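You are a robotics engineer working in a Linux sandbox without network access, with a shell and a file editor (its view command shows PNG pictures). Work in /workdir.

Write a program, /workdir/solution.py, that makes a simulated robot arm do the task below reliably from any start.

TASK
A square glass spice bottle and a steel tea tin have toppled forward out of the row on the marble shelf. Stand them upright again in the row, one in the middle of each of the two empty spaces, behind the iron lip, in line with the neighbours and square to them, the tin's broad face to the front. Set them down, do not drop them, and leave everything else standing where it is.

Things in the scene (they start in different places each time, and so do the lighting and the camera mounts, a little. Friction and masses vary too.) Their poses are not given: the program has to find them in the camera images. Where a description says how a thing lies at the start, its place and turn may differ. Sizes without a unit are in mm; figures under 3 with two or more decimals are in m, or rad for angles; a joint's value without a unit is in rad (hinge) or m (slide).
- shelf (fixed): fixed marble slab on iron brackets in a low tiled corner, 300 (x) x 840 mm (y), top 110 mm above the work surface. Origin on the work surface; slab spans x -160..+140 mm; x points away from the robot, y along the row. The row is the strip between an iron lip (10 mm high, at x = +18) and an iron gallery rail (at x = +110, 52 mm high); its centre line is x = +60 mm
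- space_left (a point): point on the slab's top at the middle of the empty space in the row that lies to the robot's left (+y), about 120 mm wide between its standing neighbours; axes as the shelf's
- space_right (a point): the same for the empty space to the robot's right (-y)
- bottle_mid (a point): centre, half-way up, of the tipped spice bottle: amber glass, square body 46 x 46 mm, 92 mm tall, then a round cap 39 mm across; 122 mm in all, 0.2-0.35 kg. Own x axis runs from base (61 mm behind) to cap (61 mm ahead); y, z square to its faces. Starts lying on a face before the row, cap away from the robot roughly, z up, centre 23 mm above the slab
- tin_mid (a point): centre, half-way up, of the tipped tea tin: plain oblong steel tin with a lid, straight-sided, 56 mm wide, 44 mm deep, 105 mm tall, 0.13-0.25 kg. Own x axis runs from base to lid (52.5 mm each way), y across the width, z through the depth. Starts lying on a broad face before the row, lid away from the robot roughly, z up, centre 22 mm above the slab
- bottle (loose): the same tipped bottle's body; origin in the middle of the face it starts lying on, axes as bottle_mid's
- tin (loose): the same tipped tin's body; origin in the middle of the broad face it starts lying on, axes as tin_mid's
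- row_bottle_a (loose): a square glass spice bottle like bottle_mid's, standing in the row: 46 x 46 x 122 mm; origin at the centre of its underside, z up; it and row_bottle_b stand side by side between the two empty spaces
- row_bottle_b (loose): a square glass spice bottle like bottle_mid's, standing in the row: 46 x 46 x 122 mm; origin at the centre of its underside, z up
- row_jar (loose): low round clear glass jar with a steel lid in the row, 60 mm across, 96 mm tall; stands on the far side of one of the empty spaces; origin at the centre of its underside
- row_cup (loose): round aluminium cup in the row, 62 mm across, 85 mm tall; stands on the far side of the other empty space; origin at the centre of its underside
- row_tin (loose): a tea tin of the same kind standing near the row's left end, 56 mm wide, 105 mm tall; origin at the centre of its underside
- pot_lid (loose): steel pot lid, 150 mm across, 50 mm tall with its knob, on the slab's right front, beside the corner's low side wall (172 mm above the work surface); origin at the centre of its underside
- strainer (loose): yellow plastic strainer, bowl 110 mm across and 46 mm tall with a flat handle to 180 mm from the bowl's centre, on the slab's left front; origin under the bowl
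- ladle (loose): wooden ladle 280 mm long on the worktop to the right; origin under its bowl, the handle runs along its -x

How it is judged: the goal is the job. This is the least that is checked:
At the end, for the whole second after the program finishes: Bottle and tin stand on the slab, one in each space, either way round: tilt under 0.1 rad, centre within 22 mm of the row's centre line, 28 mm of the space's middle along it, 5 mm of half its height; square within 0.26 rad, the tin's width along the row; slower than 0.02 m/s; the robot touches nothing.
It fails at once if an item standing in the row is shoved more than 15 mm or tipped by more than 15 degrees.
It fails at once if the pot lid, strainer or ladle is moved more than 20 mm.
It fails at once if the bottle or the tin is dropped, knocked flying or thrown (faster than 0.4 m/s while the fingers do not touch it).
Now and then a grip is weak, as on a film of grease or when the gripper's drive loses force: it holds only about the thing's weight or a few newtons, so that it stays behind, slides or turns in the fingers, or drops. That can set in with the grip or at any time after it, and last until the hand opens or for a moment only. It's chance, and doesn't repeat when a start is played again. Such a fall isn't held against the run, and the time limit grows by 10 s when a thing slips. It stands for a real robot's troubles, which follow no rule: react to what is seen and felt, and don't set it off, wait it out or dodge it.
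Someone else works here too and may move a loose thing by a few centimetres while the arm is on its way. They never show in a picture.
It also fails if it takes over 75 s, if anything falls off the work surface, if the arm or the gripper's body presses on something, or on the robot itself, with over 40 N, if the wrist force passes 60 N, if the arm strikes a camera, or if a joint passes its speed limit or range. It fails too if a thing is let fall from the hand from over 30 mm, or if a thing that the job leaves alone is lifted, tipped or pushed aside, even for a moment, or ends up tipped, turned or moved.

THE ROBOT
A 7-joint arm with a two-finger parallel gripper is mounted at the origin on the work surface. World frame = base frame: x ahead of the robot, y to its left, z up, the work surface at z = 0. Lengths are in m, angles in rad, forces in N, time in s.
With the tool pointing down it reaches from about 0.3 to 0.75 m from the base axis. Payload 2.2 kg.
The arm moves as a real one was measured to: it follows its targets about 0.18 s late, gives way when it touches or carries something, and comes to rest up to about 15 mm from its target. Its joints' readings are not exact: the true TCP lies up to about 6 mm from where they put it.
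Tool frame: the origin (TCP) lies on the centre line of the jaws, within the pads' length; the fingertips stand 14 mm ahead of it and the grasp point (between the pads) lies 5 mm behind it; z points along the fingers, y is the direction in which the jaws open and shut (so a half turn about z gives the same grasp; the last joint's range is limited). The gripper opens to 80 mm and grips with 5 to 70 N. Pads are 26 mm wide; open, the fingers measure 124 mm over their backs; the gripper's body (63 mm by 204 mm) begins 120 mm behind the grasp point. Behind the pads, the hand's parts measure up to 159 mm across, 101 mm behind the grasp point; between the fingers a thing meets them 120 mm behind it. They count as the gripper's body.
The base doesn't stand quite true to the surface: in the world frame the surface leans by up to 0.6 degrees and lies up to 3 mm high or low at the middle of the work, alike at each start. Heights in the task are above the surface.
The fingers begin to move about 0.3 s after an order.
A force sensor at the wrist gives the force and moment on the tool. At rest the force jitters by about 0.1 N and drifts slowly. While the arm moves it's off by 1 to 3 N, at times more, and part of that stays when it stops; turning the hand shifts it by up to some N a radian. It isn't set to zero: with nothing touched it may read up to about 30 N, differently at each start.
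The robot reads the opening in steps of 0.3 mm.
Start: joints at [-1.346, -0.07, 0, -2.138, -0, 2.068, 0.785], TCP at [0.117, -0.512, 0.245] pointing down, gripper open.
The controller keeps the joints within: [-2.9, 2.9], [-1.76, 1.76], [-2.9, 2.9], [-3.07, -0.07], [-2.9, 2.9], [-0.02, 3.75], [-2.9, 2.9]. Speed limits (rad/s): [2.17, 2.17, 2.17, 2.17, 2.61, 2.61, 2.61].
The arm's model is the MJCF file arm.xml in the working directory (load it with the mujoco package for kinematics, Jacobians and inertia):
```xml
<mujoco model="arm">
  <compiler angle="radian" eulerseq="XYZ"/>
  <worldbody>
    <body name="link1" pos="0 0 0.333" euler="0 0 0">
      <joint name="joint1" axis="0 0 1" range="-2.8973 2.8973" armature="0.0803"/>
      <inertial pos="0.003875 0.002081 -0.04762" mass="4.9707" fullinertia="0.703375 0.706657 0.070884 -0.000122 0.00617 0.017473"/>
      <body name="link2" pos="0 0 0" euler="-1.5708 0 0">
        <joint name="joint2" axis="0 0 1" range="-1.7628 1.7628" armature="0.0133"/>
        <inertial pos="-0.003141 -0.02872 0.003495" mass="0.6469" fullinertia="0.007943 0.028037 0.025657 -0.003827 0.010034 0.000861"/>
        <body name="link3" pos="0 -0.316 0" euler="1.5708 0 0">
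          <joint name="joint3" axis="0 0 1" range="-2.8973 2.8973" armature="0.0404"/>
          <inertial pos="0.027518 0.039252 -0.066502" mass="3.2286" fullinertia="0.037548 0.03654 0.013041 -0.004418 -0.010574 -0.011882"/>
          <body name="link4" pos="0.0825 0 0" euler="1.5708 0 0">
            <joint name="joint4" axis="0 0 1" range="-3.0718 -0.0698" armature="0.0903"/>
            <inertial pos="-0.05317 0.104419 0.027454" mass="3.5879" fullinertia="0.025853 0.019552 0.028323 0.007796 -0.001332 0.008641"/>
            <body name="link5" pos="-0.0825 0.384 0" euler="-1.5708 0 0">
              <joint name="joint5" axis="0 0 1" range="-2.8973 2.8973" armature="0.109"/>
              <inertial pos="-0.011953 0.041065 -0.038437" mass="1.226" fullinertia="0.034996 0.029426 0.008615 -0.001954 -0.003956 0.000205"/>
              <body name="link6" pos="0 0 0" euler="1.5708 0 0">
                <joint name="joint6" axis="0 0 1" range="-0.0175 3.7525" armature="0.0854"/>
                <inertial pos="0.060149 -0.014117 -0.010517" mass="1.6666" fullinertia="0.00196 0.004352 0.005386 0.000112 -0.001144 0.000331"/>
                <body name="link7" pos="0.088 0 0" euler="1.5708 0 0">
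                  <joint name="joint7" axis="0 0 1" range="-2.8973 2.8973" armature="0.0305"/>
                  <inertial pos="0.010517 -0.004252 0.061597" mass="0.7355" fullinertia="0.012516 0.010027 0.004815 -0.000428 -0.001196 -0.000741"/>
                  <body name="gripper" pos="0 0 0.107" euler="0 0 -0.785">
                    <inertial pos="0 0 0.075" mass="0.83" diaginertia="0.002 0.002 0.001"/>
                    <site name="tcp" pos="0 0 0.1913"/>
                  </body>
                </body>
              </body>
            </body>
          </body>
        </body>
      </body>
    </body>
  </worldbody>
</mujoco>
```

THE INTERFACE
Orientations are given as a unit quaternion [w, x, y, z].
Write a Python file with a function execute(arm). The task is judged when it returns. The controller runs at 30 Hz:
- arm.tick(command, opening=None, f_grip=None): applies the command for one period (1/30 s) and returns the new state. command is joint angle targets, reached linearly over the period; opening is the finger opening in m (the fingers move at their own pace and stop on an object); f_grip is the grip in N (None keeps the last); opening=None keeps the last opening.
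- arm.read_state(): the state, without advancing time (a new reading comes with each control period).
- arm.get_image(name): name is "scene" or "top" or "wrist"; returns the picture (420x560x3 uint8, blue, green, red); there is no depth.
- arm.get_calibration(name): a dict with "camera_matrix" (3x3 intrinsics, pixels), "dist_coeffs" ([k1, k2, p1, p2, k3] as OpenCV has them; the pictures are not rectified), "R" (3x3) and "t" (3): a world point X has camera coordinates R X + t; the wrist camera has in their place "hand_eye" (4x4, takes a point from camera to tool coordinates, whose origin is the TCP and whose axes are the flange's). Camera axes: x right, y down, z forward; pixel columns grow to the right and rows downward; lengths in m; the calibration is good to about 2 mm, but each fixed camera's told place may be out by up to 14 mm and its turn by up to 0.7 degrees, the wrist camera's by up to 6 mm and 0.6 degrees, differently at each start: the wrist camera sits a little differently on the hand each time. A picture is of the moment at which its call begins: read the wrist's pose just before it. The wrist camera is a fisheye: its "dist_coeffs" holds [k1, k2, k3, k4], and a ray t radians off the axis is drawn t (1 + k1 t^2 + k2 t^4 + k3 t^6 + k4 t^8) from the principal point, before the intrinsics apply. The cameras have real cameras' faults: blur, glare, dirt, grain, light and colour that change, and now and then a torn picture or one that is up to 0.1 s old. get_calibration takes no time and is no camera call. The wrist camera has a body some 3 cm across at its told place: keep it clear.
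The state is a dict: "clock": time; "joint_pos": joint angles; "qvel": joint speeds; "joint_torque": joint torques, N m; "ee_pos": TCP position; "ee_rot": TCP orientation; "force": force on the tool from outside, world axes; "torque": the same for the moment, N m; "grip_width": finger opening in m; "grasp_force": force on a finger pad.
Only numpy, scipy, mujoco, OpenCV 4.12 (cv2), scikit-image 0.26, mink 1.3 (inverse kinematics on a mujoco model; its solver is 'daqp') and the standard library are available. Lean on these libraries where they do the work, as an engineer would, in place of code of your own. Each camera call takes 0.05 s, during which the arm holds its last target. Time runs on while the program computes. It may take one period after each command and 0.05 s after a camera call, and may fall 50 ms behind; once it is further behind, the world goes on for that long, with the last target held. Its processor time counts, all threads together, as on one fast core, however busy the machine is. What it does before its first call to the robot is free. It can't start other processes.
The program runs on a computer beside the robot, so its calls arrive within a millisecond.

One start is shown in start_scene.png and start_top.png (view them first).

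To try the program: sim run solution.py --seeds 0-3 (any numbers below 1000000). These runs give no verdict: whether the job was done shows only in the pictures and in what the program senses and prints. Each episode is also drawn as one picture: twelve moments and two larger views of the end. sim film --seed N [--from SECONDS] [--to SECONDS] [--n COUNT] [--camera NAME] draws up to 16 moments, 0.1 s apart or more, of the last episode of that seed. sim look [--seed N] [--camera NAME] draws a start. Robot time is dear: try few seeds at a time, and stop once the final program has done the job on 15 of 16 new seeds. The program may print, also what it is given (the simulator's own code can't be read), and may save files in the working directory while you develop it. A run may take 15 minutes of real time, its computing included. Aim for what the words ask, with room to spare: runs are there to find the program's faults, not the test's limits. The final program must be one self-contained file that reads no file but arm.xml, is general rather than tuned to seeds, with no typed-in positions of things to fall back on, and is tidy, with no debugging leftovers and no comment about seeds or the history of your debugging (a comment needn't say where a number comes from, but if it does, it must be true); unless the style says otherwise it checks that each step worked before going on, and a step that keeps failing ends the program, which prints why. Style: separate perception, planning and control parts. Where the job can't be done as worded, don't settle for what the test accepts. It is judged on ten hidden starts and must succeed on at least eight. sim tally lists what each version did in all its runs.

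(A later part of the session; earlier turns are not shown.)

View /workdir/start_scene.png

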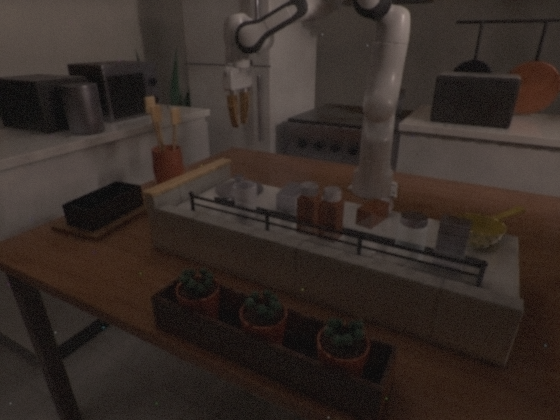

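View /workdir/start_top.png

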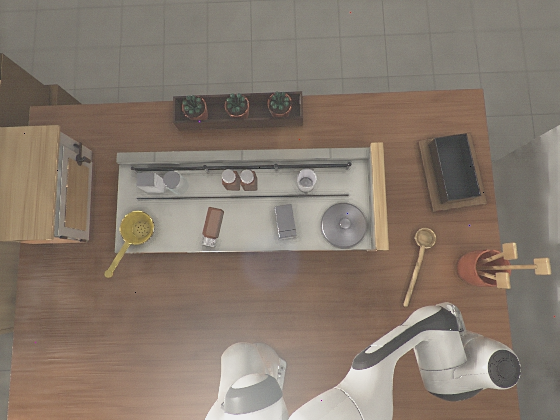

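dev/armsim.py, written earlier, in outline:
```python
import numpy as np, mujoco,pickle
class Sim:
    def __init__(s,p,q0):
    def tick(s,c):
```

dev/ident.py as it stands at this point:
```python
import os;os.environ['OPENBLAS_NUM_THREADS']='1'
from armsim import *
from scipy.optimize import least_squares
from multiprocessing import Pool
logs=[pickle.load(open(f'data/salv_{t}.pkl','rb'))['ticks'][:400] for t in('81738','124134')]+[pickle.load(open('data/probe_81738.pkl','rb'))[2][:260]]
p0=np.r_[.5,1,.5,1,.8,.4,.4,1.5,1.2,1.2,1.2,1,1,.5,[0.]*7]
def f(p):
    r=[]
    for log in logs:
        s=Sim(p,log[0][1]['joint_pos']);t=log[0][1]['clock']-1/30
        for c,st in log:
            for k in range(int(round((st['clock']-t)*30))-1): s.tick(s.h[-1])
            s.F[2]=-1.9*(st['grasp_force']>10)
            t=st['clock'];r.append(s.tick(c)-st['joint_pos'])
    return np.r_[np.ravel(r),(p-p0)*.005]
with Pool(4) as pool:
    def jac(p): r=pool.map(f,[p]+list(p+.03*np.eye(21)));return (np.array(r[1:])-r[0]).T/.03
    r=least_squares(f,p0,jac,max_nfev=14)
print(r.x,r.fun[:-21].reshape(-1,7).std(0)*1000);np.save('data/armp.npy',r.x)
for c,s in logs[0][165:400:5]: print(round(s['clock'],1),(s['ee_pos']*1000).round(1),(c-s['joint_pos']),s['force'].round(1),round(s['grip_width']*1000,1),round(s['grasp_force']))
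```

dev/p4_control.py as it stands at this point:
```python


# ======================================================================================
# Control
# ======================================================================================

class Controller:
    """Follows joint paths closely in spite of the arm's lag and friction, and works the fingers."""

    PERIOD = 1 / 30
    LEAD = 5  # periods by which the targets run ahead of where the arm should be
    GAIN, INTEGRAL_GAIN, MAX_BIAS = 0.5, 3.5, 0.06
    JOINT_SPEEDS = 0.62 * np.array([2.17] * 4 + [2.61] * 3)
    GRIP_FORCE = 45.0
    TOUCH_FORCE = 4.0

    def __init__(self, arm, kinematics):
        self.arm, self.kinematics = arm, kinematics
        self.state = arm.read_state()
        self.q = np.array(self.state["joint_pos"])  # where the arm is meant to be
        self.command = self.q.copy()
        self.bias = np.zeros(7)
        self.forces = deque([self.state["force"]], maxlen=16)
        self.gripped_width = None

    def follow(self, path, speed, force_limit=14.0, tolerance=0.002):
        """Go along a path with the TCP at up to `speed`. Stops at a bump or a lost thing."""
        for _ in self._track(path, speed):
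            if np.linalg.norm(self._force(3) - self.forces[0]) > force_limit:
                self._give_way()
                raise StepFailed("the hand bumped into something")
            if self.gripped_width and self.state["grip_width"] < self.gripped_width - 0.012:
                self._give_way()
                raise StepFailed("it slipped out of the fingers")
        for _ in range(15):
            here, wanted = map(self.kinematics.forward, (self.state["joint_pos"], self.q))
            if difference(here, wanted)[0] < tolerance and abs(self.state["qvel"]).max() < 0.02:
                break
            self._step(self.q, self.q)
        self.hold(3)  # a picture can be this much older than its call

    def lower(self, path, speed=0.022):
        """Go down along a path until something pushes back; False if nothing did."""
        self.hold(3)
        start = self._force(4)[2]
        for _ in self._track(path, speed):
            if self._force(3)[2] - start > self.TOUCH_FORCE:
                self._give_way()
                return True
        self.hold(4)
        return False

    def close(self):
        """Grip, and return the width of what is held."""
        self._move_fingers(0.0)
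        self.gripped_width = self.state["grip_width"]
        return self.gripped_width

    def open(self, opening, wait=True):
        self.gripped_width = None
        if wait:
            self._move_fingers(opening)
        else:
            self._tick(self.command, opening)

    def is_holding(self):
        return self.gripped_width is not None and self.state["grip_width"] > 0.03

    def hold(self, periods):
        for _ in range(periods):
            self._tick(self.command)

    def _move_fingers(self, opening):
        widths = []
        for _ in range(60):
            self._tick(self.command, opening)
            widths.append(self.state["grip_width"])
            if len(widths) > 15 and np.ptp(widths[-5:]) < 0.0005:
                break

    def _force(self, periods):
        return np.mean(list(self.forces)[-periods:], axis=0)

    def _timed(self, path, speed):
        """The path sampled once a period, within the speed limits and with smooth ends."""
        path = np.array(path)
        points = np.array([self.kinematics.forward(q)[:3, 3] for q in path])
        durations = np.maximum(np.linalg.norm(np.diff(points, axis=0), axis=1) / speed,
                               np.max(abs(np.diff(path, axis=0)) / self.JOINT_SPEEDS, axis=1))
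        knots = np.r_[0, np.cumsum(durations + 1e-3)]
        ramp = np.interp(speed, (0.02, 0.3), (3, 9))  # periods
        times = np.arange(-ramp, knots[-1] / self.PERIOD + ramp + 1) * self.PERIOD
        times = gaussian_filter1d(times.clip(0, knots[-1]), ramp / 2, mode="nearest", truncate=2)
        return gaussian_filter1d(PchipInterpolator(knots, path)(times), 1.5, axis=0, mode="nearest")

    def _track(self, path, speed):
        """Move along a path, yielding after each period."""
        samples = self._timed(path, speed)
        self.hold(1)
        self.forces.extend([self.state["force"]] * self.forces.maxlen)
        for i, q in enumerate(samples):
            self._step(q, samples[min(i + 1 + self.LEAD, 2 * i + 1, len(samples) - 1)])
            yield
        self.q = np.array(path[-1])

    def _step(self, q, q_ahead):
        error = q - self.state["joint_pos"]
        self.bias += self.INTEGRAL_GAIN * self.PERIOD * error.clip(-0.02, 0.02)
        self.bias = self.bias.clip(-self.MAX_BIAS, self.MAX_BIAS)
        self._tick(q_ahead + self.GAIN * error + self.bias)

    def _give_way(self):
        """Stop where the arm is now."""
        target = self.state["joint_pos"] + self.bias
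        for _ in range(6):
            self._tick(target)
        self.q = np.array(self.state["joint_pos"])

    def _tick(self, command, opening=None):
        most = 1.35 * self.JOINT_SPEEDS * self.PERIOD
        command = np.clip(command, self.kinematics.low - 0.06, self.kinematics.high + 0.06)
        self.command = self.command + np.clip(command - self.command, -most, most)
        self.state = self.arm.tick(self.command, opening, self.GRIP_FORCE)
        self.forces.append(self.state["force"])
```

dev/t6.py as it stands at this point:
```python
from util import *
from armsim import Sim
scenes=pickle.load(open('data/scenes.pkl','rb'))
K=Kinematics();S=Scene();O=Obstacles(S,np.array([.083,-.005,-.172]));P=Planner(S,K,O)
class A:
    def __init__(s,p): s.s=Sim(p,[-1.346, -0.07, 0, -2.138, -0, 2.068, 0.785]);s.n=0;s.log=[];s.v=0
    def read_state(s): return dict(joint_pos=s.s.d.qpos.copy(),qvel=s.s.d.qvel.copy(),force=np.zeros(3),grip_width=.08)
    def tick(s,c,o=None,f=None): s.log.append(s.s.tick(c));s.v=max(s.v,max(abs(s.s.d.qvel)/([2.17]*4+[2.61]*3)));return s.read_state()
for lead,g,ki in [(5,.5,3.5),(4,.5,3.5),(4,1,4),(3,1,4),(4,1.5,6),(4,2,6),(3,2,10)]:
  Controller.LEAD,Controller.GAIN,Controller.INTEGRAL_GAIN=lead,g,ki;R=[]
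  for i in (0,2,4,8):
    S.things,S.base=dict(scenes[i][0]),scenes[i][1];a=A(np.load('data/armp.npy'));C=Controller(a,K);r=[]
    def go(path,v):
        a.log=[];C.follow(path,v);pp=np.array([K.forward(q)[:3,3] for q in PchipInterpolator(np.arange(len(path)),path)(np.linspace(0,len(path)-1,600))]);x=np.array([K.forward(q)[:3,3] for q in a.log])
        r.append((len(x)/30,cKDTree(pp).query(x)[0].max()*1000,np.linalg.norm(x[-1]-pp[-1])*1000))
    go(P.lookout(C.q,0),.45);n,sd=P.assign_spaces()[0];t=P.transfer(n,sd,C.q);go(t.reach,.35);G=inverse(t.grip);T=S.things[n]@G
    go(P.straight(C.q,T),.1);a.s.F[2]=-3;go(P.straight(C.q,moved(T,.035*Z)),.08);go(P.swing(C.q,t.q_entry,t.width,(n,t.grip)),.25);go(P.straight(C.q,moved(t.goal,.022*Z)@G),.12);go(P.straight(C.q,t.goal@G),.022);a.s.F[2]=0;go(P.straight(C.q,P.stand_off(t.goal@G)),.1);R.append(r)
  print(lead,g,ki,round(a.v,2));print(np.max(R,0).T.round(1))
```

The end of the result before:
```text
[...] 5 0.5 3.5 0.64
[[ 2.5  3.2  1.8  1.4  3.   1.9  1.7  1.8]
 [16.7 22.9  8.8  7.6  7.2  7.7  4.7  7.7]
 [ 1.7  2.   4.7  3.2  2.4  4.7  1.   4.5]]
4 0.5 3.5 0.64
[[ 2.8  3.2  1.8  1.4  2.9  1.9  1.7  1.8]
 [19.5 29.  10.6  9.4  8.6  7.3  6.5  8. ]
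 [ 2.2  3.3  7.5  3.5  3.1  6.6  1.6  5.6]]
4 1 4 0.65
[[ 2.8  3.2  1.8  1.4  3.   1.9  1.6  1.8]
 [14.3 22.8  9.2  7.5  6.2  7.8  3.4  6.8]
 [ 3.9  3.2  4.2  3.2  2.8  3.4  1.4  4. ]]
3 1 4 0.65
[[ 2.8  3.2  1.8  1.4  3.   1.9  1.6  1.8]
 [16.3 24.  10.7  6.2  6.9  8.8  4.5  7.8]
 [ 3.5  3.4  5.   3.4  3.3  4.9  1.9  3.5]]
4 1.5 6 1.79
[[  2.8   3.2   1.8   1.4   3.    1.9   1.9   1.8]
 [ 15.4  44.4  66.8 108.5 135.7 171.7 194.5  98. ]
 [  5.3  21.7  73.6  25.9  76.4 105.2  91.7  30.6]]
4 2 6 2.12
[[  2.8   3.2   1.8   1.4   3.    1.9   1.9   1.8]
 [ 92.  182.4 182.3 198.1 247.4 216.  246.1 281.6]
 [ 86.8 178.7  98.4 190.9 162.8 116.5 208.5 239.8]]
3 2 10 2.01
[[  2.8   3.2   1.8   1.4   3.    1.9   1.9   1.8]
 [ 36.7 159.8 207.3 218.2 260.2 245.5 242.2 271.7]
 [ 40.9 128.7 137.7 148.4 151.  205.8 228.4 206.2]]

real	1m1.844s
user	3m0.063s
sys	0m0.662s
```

```bash
cd /workdir; cat > dev/ident2.py <<'E'
from armsim import *
from scipy.ndimage import gaussian_filter1d as gf
logs=[pickle.load(open(f'data/salv_{t}.pkl','rb'))['ticks'] for t in('81738','124134')]+[pickle.load(open('data/probe_81738.pkl','rb'))[2]]
m=mujoco.MjModel.from_xml_path('arm.xml');d=mujoco.MjData(m)
for c,s in logs[0][178:196:3]: print(c-s['joint_pos'],s['joint_torque'])
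for delay in (0,.15,.3,.5,.75,1.):
    A=[];b=[];b2=[];V=[]
    for log in logs:
        for i in range(2,len(log)-1):
            c,s=log[i]
            if log[i+1][1]['clock']-log[i-2][1]['clock']>.11: continue
            q,v=s['joint_pos'],s['qvel'];e=c*(1-delay)+log[i-1][0]*delay-q
            d.qpos[:]=q;d.qvel[:]=v;mujoco.mj_forward(m,d);J=np.zeros((6,7));mujoco.mj_jacSite(m,d,J[:3],J[3:],0)
            Jf=np.zeros((3,7));mujoco.mj_jacBody(m,d,Jf,None,m.body('gripper').id)
            acc=(log[i+1][1]['qvel']-log[i-1][1]['qvel'])*15;Ma=np.zeros(7);mujoco.mj_mulM(m,d,Ma,acc)
            Ms=[J[:3].T@J[:3],Jf.T@Jf,J[3:].T@J[3:]]
            A.append(np.c_[np.diag(e),-np.diag(v),np.array([M@e for M in Ms]+[-M@v for M in Ms]).T,np.eye(7)]);b.append(s['joint_torque']-d.qfrc_bias);b2.append(Ma+(s['grasp_force']>10)*1.9*J[2]);V.append(v)
    A=np.array(A);b=np.array(b);V=np.array(V);x=np.linalg.lstsq(A.reshape(-1,27),b.ravel(),rcond=None)[0]
    print(delay,(A@x-b).std(0),'\n',x[:14].round(1),x[14:20].round(1),x[20:].round(2))
fr=b-np.array(b2)
for j in range(7): print(j,[round(float(np.median(fr[(V[:,j]>a)&(V[:,j]<c),j])),2) if ((V[:,j]>a)&(V[:,j]<c)).sum()>3 else None for a,c in [(-2,-.5),(-.5,-.2),(-.2,-.06),(-.06,-.015),(.015,.06),(.06,.2),(.2,.5),(.5,2)]],fr[V[:,j]>.05,j].std().round(2))
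E
python3 dev/ident2.py
```

```text
[ 0.004 -0.02  -0.011  0.002 -0.033  0.003  0.033] [  0.219 -12.77    2.876  16.732   0.208   3.245   0.502]
[ 0.001 -0.027 -0.011 -0.004 -0.033 -0.002  0.029] [  0.069 -12.97    2.862  16.393   0.224   3.074   0.471]
[-0.001 -0.034 -0.01  -0.01  -0.032 -0.007  0.026] [ -0.057 -13.117   2.825  15.979   0.211   2.919   0.442]
[-0.003 -0.041 -0.01  -0.015 -0.032 -0.011  0.022] [ -0.194 -13.274   2.804  15.588   0.194   2.763   0.408]
[-0.006 -0.048 -0.009 -0.021 -0.031 -0.016  0.019] [ -0.333 -13.428   2.775  15.188   0.203   2.596   0.387]
[-0.006 -0.048 -0.009 -0.021 -0.031 -0.016  0.019] [ -0.422 -13.515   2.763  14.964   0.199   2.507   0.369]
0 [0.388 0.37  0.408 0.42  0.359 0.21  0.214] 
 [19.9 21.9 25.8 14.1 27.7 19.9  9.7  3.8  4.3  4.3  3.4  4.2  3.   1.8] [ 72.  198.5   4.8  11.9  27.3   0.9] [ 0.11 -0.26  0.06  0.19  0.01  0.13  0.09]
0.15 [0.37  0.346 0.388 0.394 0.335 0.195 0.201] 
 [21.2 22.4 27.6 15.  28.6 20.6  9.9  4.   4.5  4.6  3.7  4.2  3.1  1.9] [ 69.3 211.1   5.5  11.1  28.1   1. ] [ 0.11 -0.23  0.07  0.18  0.01  0.12  0.09]
0.3 [0.35  0.321 0.367 0.366 0.309 0.178 0.188] 
 [22.7 23.  29.5 16.  29.4 21.1 10.   4.2  4.6  4.8  4.   4.2  3.1  1.9] [ 65.7 225.    6.3  10.3  29.    1.1] [ 0.11 -0.2   0.08  0.17  0.01  0.12  0.08]
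0.5 [0.32  0.287 0.336 0.327 0.273 0.155 0.169] 
 [24.9 23.7 32.1 17.4 30.5 21.9 10.2  4.5  4.8  5.2  4.5  4.2  3.1  1.8] [ 59.6 245.4   7.6   8.9  30.2   1.3] [ 0.11 -0.16  0.09  0.15  0.01  0.11  0.08]
0.75 [0.278 0.244 0.295 0.277 0.223 0.123 0.142] 
 [27.9 24.5 35.5 19.4 31.7 22.7 10.3  4.9  5.   5.6  5.1  4.2  3.   1.8] [ 49.6 274.2   9.4   7.   31.9   1.5] [ 0.11 -0.11  0.1   0.14  0.01  0.09  0.08]
1.0 [0.235 0.204 0.254 0.226 0.17  0.091 0.114] 
 [31.2 25.4 38.9 21.6 32.7 23.4 10.2  5.4  5.2  5.9  5.8  4.1  3.   1.7] [ 37.1 306.2  11.5   4.8  33.5   1.8] [ 0.12 -0.05  0.12  0.13  0.01  0.08  0.07]
0 [-0.69, -0.51, -0.7, -0.73, 0.9, 0.81, 0.81, 0.63] 0.19
1 [-1.83, -1.97, -2.09, -2.19, 0.22, 0.28, 0.27, 0.25] 0.4
2 [-0.66, -0.65, -0.67, -0.68, 0.74, 0.61, 0.58, 0.53] 0.21
3 [-1.23, -1.05, -1.09, -1.07, 1.33, 1.28, 1.44, 1.01] 0.36
4 [-0.97, -1.0, -1.06, -1.01, 1.05, 1.0, 0.95, 0.69] 0.17
5 [-0.19, -0.38, -0.4, -0.39, 0.53, 0.49, 0.47, 0.67] 0.22
6 [-0.43, -0.52, -0.52, -0.53, 0.53, 0.53, 0.53, 0.43] 0.05
```

```bash
cd /workdir; sed -i 's/for delay in (0,.15,.3,.5,.75,1.)/for delay in (.3,.5,.7,.9)/; s/e=c\*(1-delay)+log\[i-1\]\[0\]\*delay-q/e=log[i-1][0]*(1-delay)+log[i-2][0]*delay-q/; /^for c,s in logs/d' dev/ident2.py; python3 dev/ident2.py
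```

```text
0.3 [0.188 0.161 0.214 0.174 0.107 0.059 0.084] 
 [35.3 26.5 42.5 24.  33.7 24.1 10.   5.8  5.5  6.1  6.4  3.9  2.8  1.6] [ 21.9 344.6  13.8   2.5  34.7   2. ] [0.12 0.01 0.14 0.11 0.01 0.06 0.06]
0.5 [0.168 0.145 0.201 0.152 0.064 0.043 0.071] 
 [38.  27.3 44.5 25.6 34.2 24.5  9.8  6.1  5.7  6.2  6.8  3.7  2.7  1.5] [ 11.1 371.   15.2   1.1  35.2   2.1] [0.13 0.05 0.15 0.1  0.01 0.05 0.06]
0.7 [0.174 0.149 0.206 0.151 0.04  0.041 0.074] 
 [40.5 28.1 46.  27.1 34.6 24.8  9.4  6.3  5.8  6.1  7.2  3.5  2.6  1.4] [  0.9 396.   16.5  -0.2  35.3   2.2] [0.14 0.09 0.16 0.1  0.   0.04 0.05]
0.9 [0.212 0.176 0.236 0.175 0.069 0.052 0.094] 
 [42.4 28.9 46.6 28.4 34.7 25.1  9.1  6.3  6.   5.9  7.5  3.3  2.5  1.3] [ -7.5 417.3  17.3  -1.   34.9   2.2] [0.14 0.12 0.17 0.1  0.   0.03 0.05]
0 [-0.69, -0.51, -0.7, -0.73, 0.9, 0.81, 0.81, 0.63] 0.19
1 [-1.83, -1.97, -2.09, -2.19, 0.22, 0.28, 0.27, 0.25] 0.4
2 [-0.66, -0.65, -0.67, -0.68, 0.74, 0.61, 0.58, 0.53] 0.21
3 [-1.23, -1.05, -1.09, -1.07, 1.33, 1.28, 1.44, 1.01] 0.36
4 [-0.97, -1.0, -1.06, -1.01, 1.05, 1.0, 0.95, 0.69] 0.17
5 [-0.19, -0.38, -0.4, -0.39, 0.53, 0.49, 0.47, 0.67] 0.22
6 [-0.43, -0.52, -0.52, -0.53, 0.53, 0.53, 0.53, 0.43] 0.05
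```

```bash
cd /workdir; cat > dev/armsim.py <<'E'
import numpy as np, mujoco,pickle
np.set_printoptions(precision=3,suppress=True,linewidth=160)
Kq=np.array([40,30,50,25,35,25,10.])
class Sim:
    def __init__(s,p,q0):
        s.m=m=mujoco.MjModel.from_xml_path('arm.xml');m.opt.gravity[:]=0;m.opt.timestep=1/600;m.dof_frictionloss[:]=abs(p[:7]);m.dof_solimp[:,:2]=.999;m.dof_solref[:,0]=.005
        s.d=mujoco.MjData(m);s.d.qpos[:]=q0;s.p=p;s.h=[np.array(q0)]*200;mujoco.mj_forward(m,s.d);s.F=np.zeros(3)
    def tick(s,c):
        m,d,p=s.m,s.d,s.p;a=s.h[-1];J=np.zeros((6,7));Jt=np.zeros((3,7));Kx=np.repeat([400,15],3);Dx=np.repeat([37,2],3)
        mujoco.mj_jacSite(m,d,Jt,None,0)
        for i in range(20):
            s.h.append(a+(c-a)*(i+1)/20);k=abs(p[21])*20;i0=int(k);t=s.h[-1-i0]*(1-k+i0)+s.h[-2-i0]*(k-i0)
            mujoco.mj_jacBody(m,d,J[:3],J[3:],8);e=t-d.qpos
            d.qfrc_applied[:]=J.T@(Kx*(J@e)-Dx*(J@d.qvel))+Jt.T@s.F+Kq*e-p[7:14]*d.qvel+p[14:21]+d.qfrc_bias
            mujoco.mj_step(m,d)
        return d.qpos.copy()
E
sed -i 's/^p0=.*/p0=np.r_[.75,1.15,.65,1.2,1,.44,.53,4,6,5,5,3,2,1,0,.9,0,0,0,0,0,1.5]/; s/eye(21)/eye(22)/; s/:-21/:-22/; /^for c,s in logs/d' dev/ident.py; python3 dev/ident.py
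```

```text
[0.772 1.126 0.728 1.249 0.986 0.459 0.538 6.433 6.209 6.824 6.744 3.817 2.749 1.544 0.073 0.746 0.245 0.341 0.009 0.013 0.06  1.623] [1.542 2.91  3.009 1.941 2.516 3.651 2.302]
```

```bash
cd /workdir; cat > dev/p4_control.py <<'E'


# ======================================================================================
# Control
# ======================================================================================

class Drives:
    """The arm as springs and dampers between its targets and its joints, with dry friction.

    The figures were fitted to the arm's logged motion and joint torques.
    """

    JOINT_STIFFNESS = np.diag([40.0, 30, 50, 25, 35, 25, 10])
    JOINT_DAMPING = np.diag([6.4, 6.2, 6.8, 6.7, 3.8, 2.7, 1.5])
    FLANGE_STIFFNESS = np.diag([400.0] * 3 + [15] * 3)
    FLANGE_DAMPING = np.diag([37.0] * 3 + [2] * 3)
    FRICTION = np.array([0.77, 1.13, 0.70, 1.22, 0.99, 0.45, 0.53])

    def __init__(self):
        self.model = mujoco.MjModel.from_xml_path("arm.xml")
        self.data = mujoco.MjData(self.model)

    def matrices(self, q):
        """Stiffness, damping and inertia in joint space."""
        self.data.qpos[:] = q
        mujoco.mj_fwdPosition(self.model, self.data)
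        J, inertia = np.zeros((6, 7)), np.zeros((7, 7))
        mujoco.mj_jacBody(self.model, self.data, J[:3], J[3:], self.model.body("gripper").id)
        for row, unit in zip(inertia, np.eye(7)):
            mujoco.mj_mulM(self.model, self.data, row, unit)
        return (self.JOINT_STIFFNESS + J.T @ self.FLANGE_STIFFNESS @ J,
                self.JOINT_DAMPING + J.T @ self.FLANGE_DAMPING @ J, inertia)


class Controller:
    """Follows joint paths closely in spite of the arm's lag and friction, and works the fingers."""

    PERIOD = 1 / 30
    LEAD = 2.6  # periods from reading the joints until the next target takes effect
    GAIN, INTEGRAL_GAIN, MAX_LOAD = 0.5, 2.5, 3.0
    CREEP, CREEP_GAIN = 0.015, 2.0  # friction is made up for in full above this joint speed
    JOINT_SPEEDS = 0.58 * np.array([2.17] * 4 + [2.61] * 3)
    GRIP_FORCE = 45.0
    TOUCH_FORCE = 4.0

    def __init__(self, arm, kinematics):
        self.arm, self.kinematics, self.drives = arm, kinematics, Drives()
        self.state = arm.read_state()
        self.q = np.array(self.state["joint_pos"])  # where the arm is meant to be
        self.command = self.q.copy()
        self.load = np.zeros(7)  # joint torques that the model leaves out, such as a held weight
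        self.forces = deque([self.state["force"]], maxlen=16)
        self.gripped_width = None

    def follow(self, path, speed, force_limit=16.0, tolerance=0.0015):
        """Go along a path with the TCP at up to `speed`. Stops at a bump or a lost thing."""
        for _ in self._track(path, speed):
            if np.linalg.norm(self._force(3) - self.forces[0]) > force_limit:
                self._stop()
                raise StepFailed("the hand bumped into something")
            if self.gripped_width and not self.is_holding():
                self._stop()
                raise StepFailed("it slipped out of the fingers")
        for _ in range(15):
            here, wanted = map(self.kinematics.forward, (self.state["joint_pos"], self.q))
            if difference(here, wanted)[0] < tolerance and abs(self.state["qvel"]).max() < 0.02:
                break
            self._step(self.q, self.q, np.zeros(7), np.zeros(7))
        self._rest(4)

    def lower(self, path, speed=0.022):
        """Go down along a path until something pushes back; False if nothing did."""
        self.hold(3)
        start = self._force(4)[2]
        for _ in self._track(path, speed):
            if self._force(3)[2] - start > self.TOUCH_FORCE:
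                self._stop()
                return True
        self._stop()
        return self._force(3)[2] - start > self.TOUCH_FORCE / 3

    def close(self):
        """Grip, and return the width of what is held."""
        self._move_fingers(0.0)
        self.gripped_width = self.state["grip_width"]
        return self.gripped_width

    def open(self, opening, wait=True):
        self.gripped_width = None
        if wait:
            self._move_fingers(opening)
        else:
            self._tick(self.command, opening)

    def is_holding(self):
        return self.gripped_width is not None and self.state["grip_width"] > 0.033

    def hold(self, periods):
        for _ in range(periods):
            self._tick(self.command)

    def _move_fingers(self, opening):
        widths = []
        for _ in range(60):
            self._tick(self.command, opening)
            widths.append(self.state["grip_width"])
            if len(widths) > 15 and np.ptp(widths[-5:]) < 0.0005:
                break

    def _force(self, periods):
        return np.mean(list(self.forces)[-periods:], axis=0)

    def _timed(self, path, speed):
        """The path sampled once a period, within the speed limits and with smooth ends."""
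        path = np.array(path)
        points = np.array([self.kinematics.forward(q)[:3, 3] for q in path])
        durations = np.maximum(np.linalg.norm(np.diff(points, axis=0), axis=1) / speed,
                               np.max(abs(np.diff(path, axis=0)) / self.JOINT_SPEEDS, axis=1))
        knots = np.r_[0, np.cumsum(durations + 1e-3)]
        ramp = np.interp(speed, (0.02, 0.1, 0.3), (3, 7, 10))  # periods
        times = np.arange(-ramp - 4, knots[-1] / self.PERIOD + ramp + 2) * self.PERIOD
        times = gaussian_filter1d(times.clip(0, knots[-1]), ramp / 2, mode="nearest", truncate=2)
        return gaussian_filter1d(PchipInterpolator(knots, path)(times), 2, axis=0, mode="nearest")

    def _track(self, path, speed):
        """Move along a path, yielding after each period."""
        samples = self._timed(path, speed)
        periods = np.arange(len(samples))
        ahead = PchipInterpolator(periods, samples)((periods + self.LEAD).clip(max=periods[-1]))
        velocities = np.gradient(ahead, self.PERIOD, axis=0)
        accelerations = np.gradient(velocities, self.PERIOD, axis=0)
        self.hold(1)
        self.forces.extend([self.state["force"]] * self.forces.maxlen)
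        for motion in zip(samples, ahead, velocities, accelerations):
            self._step(*motion)
            yield
        self.q = np.array(path[-1])

    def _step(self, q, q_ahead, velocity, acceleration):
        """Set the target as far ahead as it takes for the springs to give the torque needed."""
        stiffness, damping, inertia = self.drives.matrices(q)
        error = q - self.state["joint_pos"]
        self.load += self.INTEGRAL_GAIN * self.PERIOD * stiffness @ error
        self.load = self.load.clip(-self.MAX_LOAD, self.MAX_LOAD)
        friction = Drives.FRICTION * np.tanh((velocity + self.CREEP_GAIN * error) / self.CREEP)
        torque = inertia @ acceleration + damping @ velocity + friction + self.load
        self._tick(q_ahead + self.GAIN * error + np.linalg.solve(stiffness, torque))

    def _rest(self, periods):
        """Stay where the arm is, for longer than a picture can be old."""
        q = self.state["joint_pos"]
        target = q + np.linalg.solve(self.drives.matrices(q)[0], self.load)
        for _ in range(periods):
            self._tick(target)

    def _stop(self):
        self._rest(6 + int(10 * abs(self.state["qvel"]).max()))
        self.q = np.array(self.state["joint_pos"])

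    def _tick(self, command, opening=None):
        most = 1.6 * self.JOINT_SPEEDS * self.PERIOD
        command = np.clip(command, self.kinematics.low - 0.09, self.kinematics.high + 0.09)
        self.command = self.command + np.clip(command - self.command, -most, most)
        self.state = self.arm.tick(self.command, opening, self.GRIP_FORCE)
        self.forces.append(self.state["force"])
E
python3 - <<'E'
s=open('dev/t6.py').read()
import re
s=re.sub(r'for lead,g,ki in .*\n.*\n','for par in eval(sys.argv[1]):\n  Controller.GAIN,Controller.INTEGRAL_GAIN,Controller.CREEP,Controller.CREEP_GAIN=par;R=[]\n',s).replace('print(lead,g,ki,','print(par,')
s=s.replace("a=A(np.load('data/armp.npy'))","a=A(np.load('data/armp.npy')*(1+.07*np.random.default_rng(i).normal(size=22)))")
open('dev/t6.py','w').write(s)
E
python3 dev/t6.py "[(.5,2.5,.015,2),(.5,2.5,.015,0),(.5,2.5,.015,1),(.5,4,.015,1),(.2,3,.015,1),(.8,4,.015,.5),(.8,4,.02,1),(.5,4,.03,2)]"
```

```text
(0.5, 2.5, 0.015, 2) 0.58
[[3.  3.3 1.7 1.5 2.9 1.8 1.6 1.7]
 [2.8 2.4 3.3 2.5 2.  2.  1.3 7.9]
 [1.6 2.1 1.1 1.4 1.1 1.3 1.  1.5]]
(0.5, 2.5, 0.015, 0) 0.58
[[3.1 3.6 1.7 1.7 2.9 2.3 1.6 2.2]
 [2.8 2.4 3.4 2.6 2.  2.  1.6 8.1]
 [1.7 2.2 1.2 1.6 1.2 1.6 0.7 1.6]]
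(0.5, 2.5, 0.015, 1) 0.58
[[3.  3.6 1.7 1.5 2.9 1.8 1.6 2.2]
 [2.8 2.4 3.4 2.6 2.  2.  1.5 8. ]
 [1.6 2.1 1.2 1.4 1.1 1.5 1.  1.5]]
(0.5, 4, 0.015, 1) 0.58
[[2.6 3.2 2.2 1.2 2.9 2.3 1.6 1.7]
 [2.7 2.9 5.2 3.  2.2 2.  1.9 7.7]
 [1.5 1.8 1.5 1.  1.4 1.6 0.8 1.3]]
(0.2, 3, 0.015, 1) 0.58
[[3.1 3.5 2.2 1.2 3.3 2.3 1.6 2.2]
 [3.  3.3 5.5 3.6 2.1 2.5 1.8 8.8]
 [1.8 2.6 1.9 1.3 1.2 1.8 0.7 1.5]]
(0.8, 4, 0.015, 0.5) 0.58
[[2.6 3.3 1.7 1.4 2.9 1.8 1.6 1.7]
 [2.5 3.2 4.4 2.5 1.5 1.7 1.7 7. ]
 [1.2 1.6 1.2 1.4 1.1 1.4 0.9 1.5]]
(0.8, 4, 0.02, 1) 0.58
[[2.6 3.3 1.7 1.2 2.9 1.8 1.6 1.9]
 [2.5 3.2 4.8 2.3 1.6 2.2 1.7 6.9]
 [1.5 1.6 1.2 1.3 1.1 1.3 1.  1.5]]
(0.5, 4, 0.03, 2) 0.58
[[3.1 3.3 1.7 1.2 3.4 1.8 1.6 1.7]
 [2.9 3.9 5.8 2.7 2.4 3.  1.8 7.5]
 [1.5 1.5 1.3 1.1 1.4 1.3 0.8 1.3]]
```

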